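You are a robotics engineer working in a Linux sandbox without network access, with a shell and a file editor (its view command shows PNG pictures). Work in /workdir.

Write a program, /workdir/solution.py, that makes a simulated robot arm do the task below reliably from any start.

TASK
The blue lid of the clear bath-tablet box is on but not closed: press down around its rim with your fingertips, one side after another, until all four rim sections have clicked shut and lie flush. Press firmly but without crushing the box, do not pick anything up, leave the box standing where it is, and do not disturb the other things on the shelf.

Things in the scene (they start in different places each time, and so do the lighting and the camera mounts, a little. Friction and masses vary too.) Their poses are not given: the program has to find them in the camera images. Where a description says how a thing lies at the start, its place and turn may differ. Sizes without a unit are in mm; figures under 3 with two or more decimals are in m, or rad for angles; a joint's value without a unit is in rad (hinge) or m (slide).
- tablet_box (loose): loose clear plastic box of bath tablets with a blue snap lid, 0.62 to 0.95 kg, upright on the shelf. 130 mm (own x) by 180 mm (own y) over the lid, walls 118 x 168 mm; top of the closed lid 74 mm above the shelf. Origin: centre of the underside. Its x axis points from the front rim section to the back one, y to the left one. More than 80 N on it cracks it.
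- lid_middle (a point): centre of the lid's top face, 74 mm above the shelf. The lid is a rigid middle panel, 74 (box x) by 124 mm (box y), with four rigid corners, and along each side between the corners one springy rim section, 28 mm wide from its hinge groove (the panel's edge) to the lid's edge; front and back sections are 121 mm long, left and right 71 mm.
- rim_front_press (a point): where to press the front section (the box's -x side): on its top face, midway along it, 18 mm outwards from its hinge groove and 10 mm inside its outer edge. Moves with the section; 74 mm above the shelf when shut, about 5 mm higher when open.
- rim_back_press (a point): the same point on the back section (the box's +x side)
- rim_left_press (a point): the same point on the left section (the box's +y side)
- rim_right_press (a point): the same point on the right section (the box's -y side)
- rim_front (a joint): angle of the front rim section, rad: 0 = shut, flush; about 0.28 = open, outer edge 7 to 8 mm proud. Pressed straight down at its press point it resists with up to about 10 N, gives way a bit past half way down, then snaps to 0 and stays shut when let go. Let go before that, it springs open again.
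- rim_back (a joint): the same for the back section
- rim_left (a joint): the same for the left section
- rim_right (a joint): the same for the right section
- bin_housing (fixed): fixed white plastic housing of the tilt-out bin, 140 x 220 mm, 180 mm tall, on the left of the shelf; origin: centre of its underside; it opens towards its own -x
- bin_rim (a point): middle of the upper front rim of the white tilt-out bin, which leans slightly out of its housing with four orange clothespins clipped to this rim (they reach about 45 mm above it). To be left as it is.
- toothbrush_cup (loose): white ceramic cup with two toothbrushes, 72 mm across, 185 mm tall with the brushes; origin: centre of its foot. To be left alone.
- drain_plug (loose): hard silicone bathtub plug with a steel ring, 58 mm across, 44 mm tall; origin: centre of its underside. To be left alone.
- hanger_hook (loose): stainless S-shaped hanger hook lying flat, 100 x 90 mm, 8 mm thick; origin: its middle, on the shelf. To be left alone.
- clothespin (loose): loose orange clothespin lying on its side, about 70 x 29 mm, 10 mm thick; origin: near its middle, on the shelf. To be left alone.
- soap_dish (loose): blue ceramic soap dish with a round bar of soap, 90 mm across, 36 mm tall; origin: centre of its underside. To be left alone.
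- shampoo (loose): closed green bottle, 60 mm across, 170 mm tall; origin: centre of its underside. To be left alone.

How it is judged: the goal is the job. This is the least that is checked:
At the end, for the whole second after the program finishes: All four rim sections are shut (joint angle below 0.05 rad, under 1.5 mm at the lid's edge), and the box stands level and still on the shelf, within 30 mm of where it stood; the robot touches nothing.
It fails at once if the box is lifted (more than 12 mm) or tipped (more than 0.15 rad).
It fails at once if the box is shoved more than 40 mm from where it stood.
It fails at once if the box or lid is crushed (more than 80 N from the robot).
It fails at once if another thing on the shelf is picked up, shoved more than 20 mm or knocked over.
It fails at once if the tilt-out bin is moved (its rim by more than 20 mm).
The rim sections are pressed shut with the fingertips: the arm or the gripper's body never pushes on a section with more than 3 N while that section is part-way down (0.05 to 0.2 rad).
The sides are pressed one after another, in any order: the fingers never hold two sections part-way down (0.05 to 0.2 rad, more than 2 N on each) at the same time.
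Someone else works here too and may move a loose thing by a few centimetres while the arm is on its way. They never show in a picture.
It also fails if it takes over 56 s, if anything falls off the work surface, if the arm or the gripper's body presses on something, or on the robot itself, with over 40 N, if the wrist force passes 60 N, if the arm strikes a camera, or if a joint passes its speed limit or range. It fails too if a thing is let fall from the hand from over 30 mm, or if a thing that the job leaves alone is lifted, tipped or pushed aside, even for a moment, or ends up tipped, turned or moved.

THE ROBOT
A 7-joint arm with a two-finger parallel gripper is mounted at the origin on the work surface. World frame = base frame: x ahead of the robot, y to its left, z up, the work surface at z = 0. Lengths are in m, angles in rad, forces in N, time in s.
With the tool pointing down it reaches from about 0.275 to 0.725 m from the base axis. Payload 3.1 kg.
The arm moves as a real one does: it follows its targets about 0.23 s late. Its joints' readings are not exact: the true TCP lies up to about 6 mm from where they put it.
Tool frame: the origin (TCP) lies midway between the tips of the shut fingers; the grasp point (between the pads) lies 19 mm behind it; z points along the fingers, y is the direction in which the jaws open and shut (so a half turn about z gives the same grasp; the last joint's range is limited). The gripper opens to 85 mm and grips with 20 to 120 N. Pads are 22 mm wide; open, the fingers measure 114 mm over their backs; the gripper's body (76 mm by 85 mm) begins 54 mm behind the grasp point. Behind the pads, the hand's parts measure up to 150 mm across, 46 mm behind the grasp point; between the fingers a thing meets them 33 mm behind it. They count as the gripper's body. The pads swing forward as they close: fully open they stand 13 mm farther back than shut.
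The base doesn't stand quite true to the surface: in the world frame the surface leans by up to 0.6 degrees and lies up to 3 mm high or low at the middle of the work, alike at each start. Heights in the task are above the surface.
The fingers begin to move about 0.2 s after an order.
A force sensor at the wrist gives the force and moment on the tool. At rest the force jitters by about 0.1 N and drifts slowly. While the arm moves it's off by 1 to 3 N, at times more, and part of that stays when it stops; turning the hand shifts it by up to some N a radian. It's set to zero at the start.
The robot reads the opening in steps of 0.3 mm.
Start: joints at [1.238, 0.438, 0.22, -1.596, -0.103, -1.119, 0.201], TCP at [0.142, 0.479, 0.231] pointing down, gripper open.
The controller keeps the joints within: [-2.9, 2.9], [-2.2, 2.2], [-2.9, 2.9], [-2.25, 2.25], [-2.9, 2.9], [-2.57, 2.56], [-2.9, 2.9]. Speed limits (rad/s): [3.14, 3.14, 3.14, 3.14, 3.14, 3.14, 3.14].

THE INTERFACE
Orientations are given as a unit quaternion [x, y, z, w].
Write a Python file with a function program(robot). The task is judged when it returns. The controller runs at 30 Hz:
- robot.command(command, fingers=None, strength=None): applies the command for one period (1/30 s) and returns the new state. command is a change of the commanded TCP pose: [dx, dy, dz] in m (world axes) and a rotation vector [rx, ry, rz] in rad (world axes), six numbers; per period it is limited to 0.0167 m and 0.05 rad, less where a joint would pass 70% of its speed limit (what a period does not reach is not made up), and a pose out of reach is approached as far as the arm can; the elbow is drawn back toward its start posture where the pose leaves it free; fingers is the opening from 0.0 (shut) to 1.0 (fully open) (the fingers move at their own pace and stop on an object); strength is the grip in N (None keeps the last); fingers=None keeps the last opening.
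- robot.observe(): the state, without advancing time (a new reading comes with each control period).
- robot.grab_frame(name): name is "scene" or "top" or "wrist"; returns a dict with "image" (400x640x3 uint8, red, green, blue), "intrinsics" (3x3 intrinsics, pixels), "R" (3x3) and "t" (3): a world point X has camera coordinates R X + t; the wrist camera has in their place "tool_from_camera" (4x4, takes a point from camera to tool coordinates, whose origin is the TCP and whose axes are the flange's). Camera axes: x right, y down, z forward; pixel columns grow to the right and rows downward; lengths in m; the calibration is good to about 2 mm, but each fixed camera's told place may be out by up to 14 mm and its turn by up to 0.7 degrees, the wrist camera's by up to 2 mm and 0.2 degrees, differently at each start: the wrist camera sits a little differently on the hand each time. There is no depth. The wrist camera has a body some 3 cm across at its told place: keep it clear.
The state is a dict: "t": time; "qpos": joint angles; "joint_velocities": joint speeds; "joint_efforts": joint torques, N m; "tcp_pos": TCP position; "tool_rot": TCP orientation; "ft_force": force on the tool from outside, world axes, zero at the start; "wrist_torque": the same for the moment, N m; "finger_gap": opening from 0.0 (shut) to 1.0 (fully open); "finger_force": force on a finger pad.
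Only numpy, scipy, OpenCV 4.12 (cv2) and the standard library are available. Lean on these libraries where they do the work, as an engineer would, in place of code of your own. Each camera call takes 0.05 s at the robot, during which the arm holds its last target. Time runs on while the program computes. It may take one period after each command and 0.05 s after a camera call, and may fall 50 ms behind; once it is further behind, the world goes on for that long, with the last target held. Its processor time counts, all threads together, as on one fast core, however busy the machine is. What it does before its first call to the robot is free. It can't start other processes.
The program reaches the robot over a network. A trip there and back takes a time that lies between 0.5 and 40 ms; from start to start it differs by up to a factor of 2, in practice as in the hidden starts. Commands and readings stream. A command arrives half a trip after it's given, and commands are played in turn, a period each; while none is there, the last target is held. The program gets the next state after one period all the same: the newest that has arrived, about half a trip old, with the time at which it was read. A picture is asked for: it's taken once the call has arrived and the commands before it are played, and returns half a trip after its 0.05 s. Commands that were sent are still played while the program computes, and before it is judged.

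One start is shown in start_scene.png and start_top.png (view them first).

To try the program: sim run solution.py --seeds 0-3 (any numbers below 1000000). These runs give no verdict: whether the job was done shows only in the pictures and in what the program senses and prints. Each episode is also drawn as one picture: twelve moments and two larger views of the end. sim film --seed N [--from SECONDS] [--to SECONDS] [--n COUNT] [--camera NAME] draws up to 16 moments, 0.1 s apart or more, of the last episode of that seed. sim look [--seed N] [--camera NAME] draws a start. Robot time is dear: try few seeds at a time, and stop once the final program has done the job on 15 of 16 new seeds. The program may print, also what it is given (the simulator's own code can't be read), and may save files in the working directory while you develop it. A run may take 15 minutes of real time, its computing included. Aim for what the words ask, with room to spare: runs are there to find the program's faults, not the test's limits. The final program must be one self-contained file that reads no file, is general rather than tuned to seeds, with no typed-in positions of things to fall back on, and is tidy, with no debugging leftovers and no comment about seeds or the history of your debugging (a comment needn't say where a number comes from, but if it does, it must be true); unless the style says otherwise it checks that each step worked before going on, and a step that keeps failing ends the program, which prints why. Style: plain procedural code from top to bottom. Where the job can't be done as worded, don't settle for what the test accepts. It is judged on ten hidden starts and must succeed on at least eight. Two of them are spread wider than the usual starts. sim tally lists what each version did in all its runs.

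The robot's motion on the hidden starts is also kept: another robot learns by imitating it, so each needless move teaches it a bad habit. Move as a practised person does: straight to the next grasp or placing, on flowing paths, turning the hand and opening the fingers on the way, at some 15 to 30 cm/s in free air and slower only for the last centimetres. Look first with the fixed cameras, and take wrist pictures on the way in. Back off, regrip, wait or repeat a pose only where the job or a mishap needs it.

View /workdir/start_scene.png

View /workdir/start_top.png

```bash
cd /workdir; ls -la; sim --help; sim run --help; sim look --help; sim film --help; nproc; python3 -c "import matplotlib, PIL"
```

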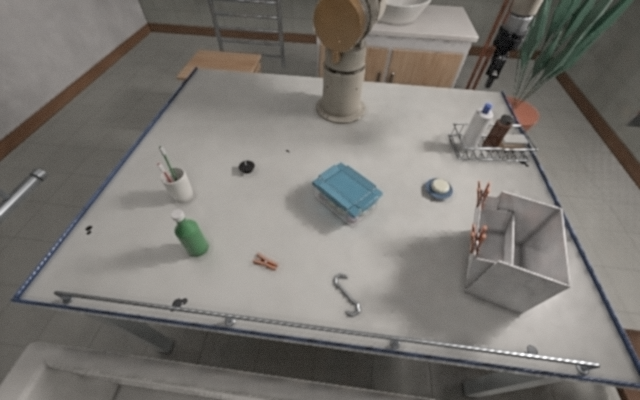

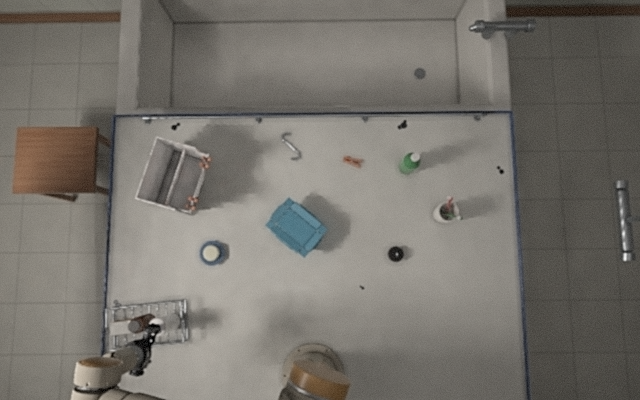

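```text
total 676
drwxr-xr-x  3 agent agent   4096 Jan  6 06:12 .
drwxr-xr-x 23 root  root    4096 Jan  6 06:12 ..
drwxr-xr-x  2 agent agent   4096 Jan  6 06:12 pics
-rw-r--r--  1 agent agent 320877 Jan  1  1970 start_scene.png
-rw-r--r--  1 agent agent 354437 Jan  1  1970 start_top.png
usage: sim [-h] {run,look,film,tally} ...

positional arguments:
  {run,look,film,tally}

options:
  -h, --help            show this help message and exit
usage: sim run [-h] [--seeds SEEDS] [--film] program

positional arguments:
  program

options:
  -h, --help     show this help message and exit
  --seeds SEEDS
  --film
usage: sim look [-h] [--seed SEED] [--camera CAMERA]

options:
  -h, --help       show this help message and exit
  --seed SEED
  --camera CAMERA
usage: sim film [-h] [--seed SEED] [--from START] [--to STOP] [--n N]
                [--camera CAMERA]

options:
  -h, --help       show this help message and exit
  --seed SEED
  --from START
  --to STOP
  --n N
  --camera CAMERA
4
Traceback (most recent call last):
  File "<string>", line 1, in <module>
    import matplotlib, PIL
ModuleNotFoundError: No module named 'matplotlib'
```

```bash
cd /workdir; mkdir -p d; cat > probe.py <<'E'
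import numpy as np, cv2, pickle, time, os
def program(robot):
    s=robot.observe()
    fr={n:robot.grab_frame(n) for n in ("scene","top","wrist")}
    np.set_printoptions(precision=4,suppress=True)
    k=len(os.listdir('/workdir/d'))
    print(k,s)
    for n,f in fr.items(): print(n,{a:b for a,b in f.items() if a!='image'})
    pickle.dump((s,fr),open('/workdir/d/p%d_%d.pkl'%(k,os.getpid()),'wb'))
E
sim run probe.py --seeds 0-1; ls d pics; for s in 2 3 4 5 6 7; do sim look --seed $s --camera top; done
```

```text
seed 0: ran (1.52 s)
  peaks (forces smoothed over 0.04 s; joint_speed as a share of its limit): {'wrist_N': 0.22, 'joint_speed': 0.0}
  printed:
    0 {'t': 0.0, 'qpos': array([ 1.2383,  0.438 ,  0.2205, -1.5958, -0.1017, -1.1194,  0.2013]), 'joint_velocities': array([-0.0044, -0.0013, -0.0037,  0.0006, -0.0002,  0.0012,  0.0004]), 'joint_efforts': array([  0.2672, -87.7989,  -3.1549,  30.4047,  -1.8354,   0.0116,
             0.0108]), 'tcp_pos': array([0.1416, 0.4794, 0.2311]), 'tool_rot': array([ 0.8014,  0.5981, -0.0006, -0.0004]), 'ft_force': array([0., 0., 0.]), 'wrist_torque': array([-0.0034, -0.0022, -0.0052]), 'finger_force': 0.0, 'finger_gap': 0.9993442622950818}
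    scene {'intrinsics': array([[287.1096,   0.    , 319.435 ],
           [  0.    , 287.1096, 200.392 ],
           [  0.    ,   0.    ,   1.    ]]), 'R': array([[-0.107 ,  0.9942,  0.0086],
           [ 0.7761,  0.0889, -0.6243],
           [-0.6214, -0.0601, -0.7812]]), 't': array([ 0.0999, -0.3773,  1.2695])}
    top {'intrinsics': array([[461.3355,   0.    , 317.0632],
           [  0.    , 461.3355, 200.2388],
           [  0.    ,   0.    ,   1.    ]]), 'R': array([[ 0.0053, -1.    ,  0.0027],
           [-0.9895, -0.0056, -0.1445],
           [ 0.1446, -0.0019, -0.9895]]), 't': array([-0.0374,  0.6124,  1.6157])}
    wrist {'intrinsics': array([[363.7256,   0.    , 316.343 ],
           [  0.    , 363.7256, 198.5022],
           [  0.    ,   0.    ,   1.    ]]), 'tool_from_camera': array([[ 0.0006, -0.9579, -0.2871,  0.0728],
           [ 1.    ,  0.0006,  0.0003, -0.0223],
           [-0.0001, -0.2871,  0.9579, -0.1413],
           [ 0.    ,  0.    ,  0.    ,  1.    ]])}
seed 1: ran (1.5 s)
  peaks (forces smoothed over 0.04 s; joint_speed as a share of its limit): {'wrist_N': 0.22, 'joint_speed': 0.0}
  printed:
    1 {'t': 0.0, 'qpos': array([ 1.2383,  0.438 ,  0.2205, -1.5958, -0.1017, -1.1194,  0.2013]), 'joint_velocities': array([-0.0043, -0.0009, -0.0015,  0.0016, -0.    ,  0.0003,  0.0007]), 'joint_efforts': array([  0.2688, -87.7873,  -3.1493,  30.4186,  -1.8251,   0.0161,
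             0.0106]), 'tcp_pos': array([0.1416, 0.4794, 0.2311]), 'tool_rot': array([ 0.8014,  0.5981, -0.0006, -0.0004]), 'ft_force': array([0., 0., 0.]), 'wrist_torque': array([ 0.0051, -0.0117,  0.0034]), 'finger_force': 0.0, 'finger_gap': 0.9993442622950818}
    scene {'intrinsics': array([[287.1096,   0.    , 319.435 ],
           [  0.    , 287.1096, 200.392 ],
           [  0.    ,   0.    ,   1.    ]]), 'R': array([[-0.1424,  0.9897, -0.0122],
           [ 0.8035,  0.1084, -0.5854],
           [-0.578 , -0.0931, -0.8107]]), 't': array([ 0.1297, -0.4337,  1.2338])}
    top {'intrinsics': array([[461.3355,   0.    , 317.0632],
           [  0.    , 461.3355, 200.2388],
           [  0.    ,   0.    ,   1.    ]]), 'R': array([[ 0.0144, -0.9998,  0.0158],
           [-0.9887, -0.0166, -0.1489],
           [ 0.1491, -0.0134, -0.9887]]), 't': array([-0.0387,  0.6057,  1.5899])}
    wrist {'intrinsics': array([[363.7256,   0.    , 316.343 ],
           [  0.    , 363.7256, 198.5022],
           [  0.    ,   0.    ,   1.    ]]), 'tool_from_camera': array([[ 0.0006, -0.9579, -0.2871,  0.0728],
           [ 1.    ,  0.0006,  0.0003, -0.0223],
           [-0.0001, -0.2871,  0.9579, -0.1413],
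           [ 0.    ,  0.    ,  0.    ,  1.    ]])}
2 run
d:
p0_877.pkl
p1_876.pkl

pics:
picture: /workdir/pics/look_1.png
picture: /workdir/pics/look_2.png
picture: /workdir/pics/look_3.png
picture: /workdir/pics/look_4.png
picture: /workdir/pics/look_5.png
picture: /workdir/pics/look_6.png
```

```bash
cd /workdir; python3 -c "
import cv2,numpy as np,pickle,glob
I=[cv2.imread('pics/look_%d.png'%i) for i in range(1,7)]
print(I[0].shape)
cv2.imwrite('m.png',np.vstack([np.hstack(I[i:i+2]) for i in (0,2,4)]))
rows=[]
for f in sorted(glob.glob('d/p*.pkl')):
    s,fr=pickle.load(open(f,'rb'))
    r=[]
    for n in ('scene','top'):
        c=fr[n];p=c['intrinsics']@(c['R']@np.array([.45,0.05,.07])+c['t']);p=(p[:2]/p[2]).astype(int)
        r.append(cv2.resize(c['image'][p[1]-60:p[1]+60,p[0]-80:p[0]+80,::-1],(640,480),interpolation=cv2.INTER_CUBIC))
    r.append(cv2.resize(fr['wrist']['image'][...,::-1],(768,480)))
    rows.append(np.hstack(r))
cv2.imwrite('m2.png',np.vstack(rows))
"
```

View /workdir/m.png

View /workdir/m2.png

```text
(400, 640, 3)
```

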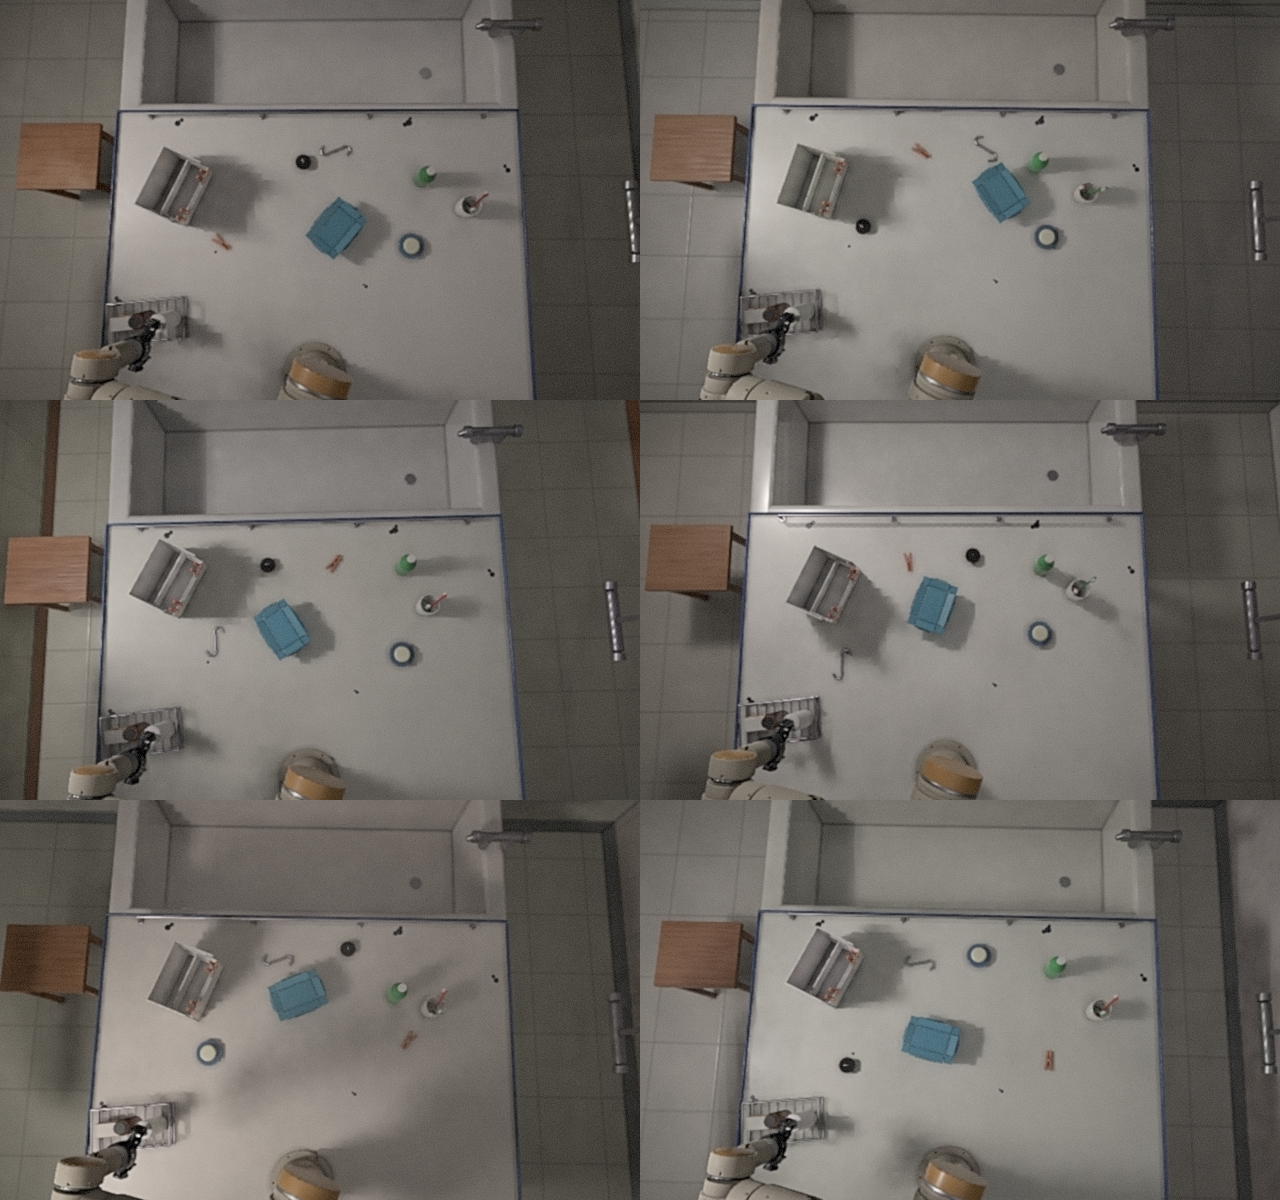

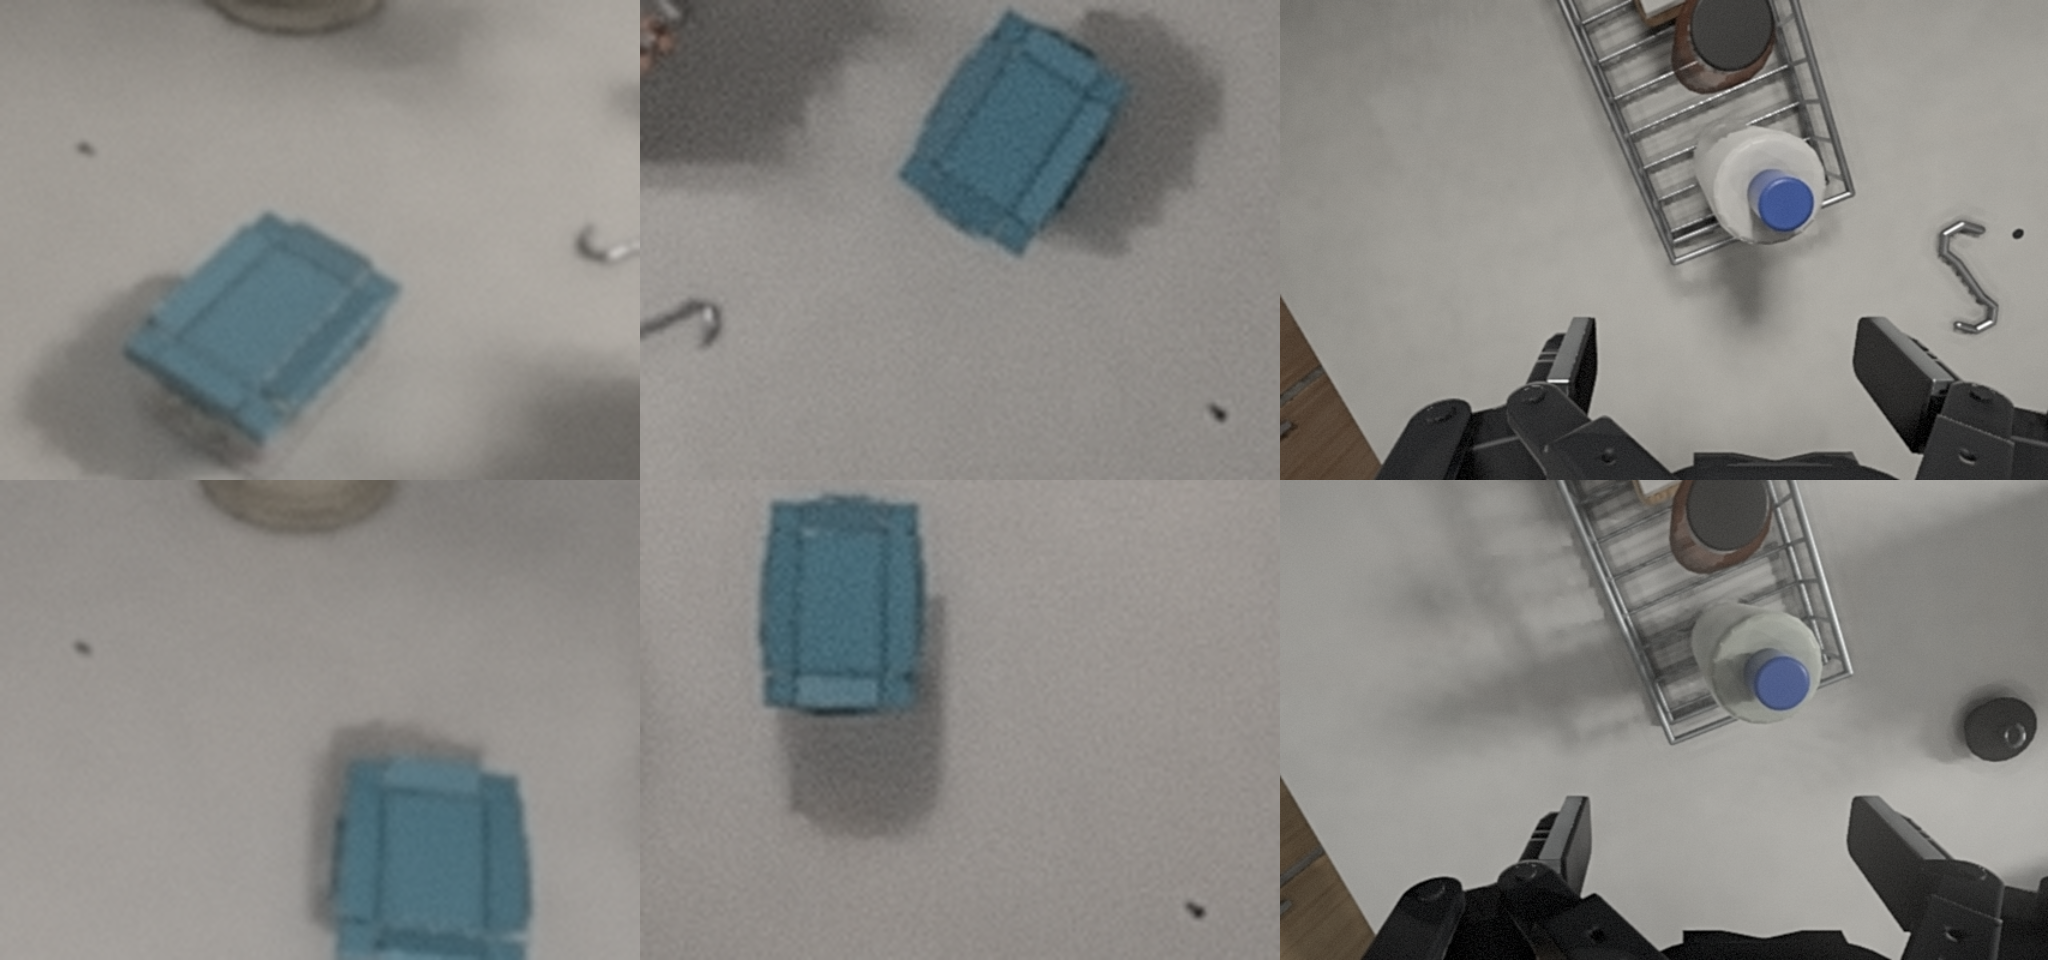

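```bash
cd /workdir; for s in $(seq 8 37); do sim look --seed $s --camera top; done >/dev/null; python3 -c "
import cv2,numpy as np
I=[cv2.imread('pics/look_%d.png'%i)[100:320,110:510] for i in range(7,37)]
for k,i in enumerate(I): cv2.putText(i,str(k+8),(340,210),0,.7,(0,0,255),2)
cv2.imwrite('m.png',np.vstack([np.hstack(I[i:i+5]) for i in range(0,30,5)]))"
```

View /workdir/m.png

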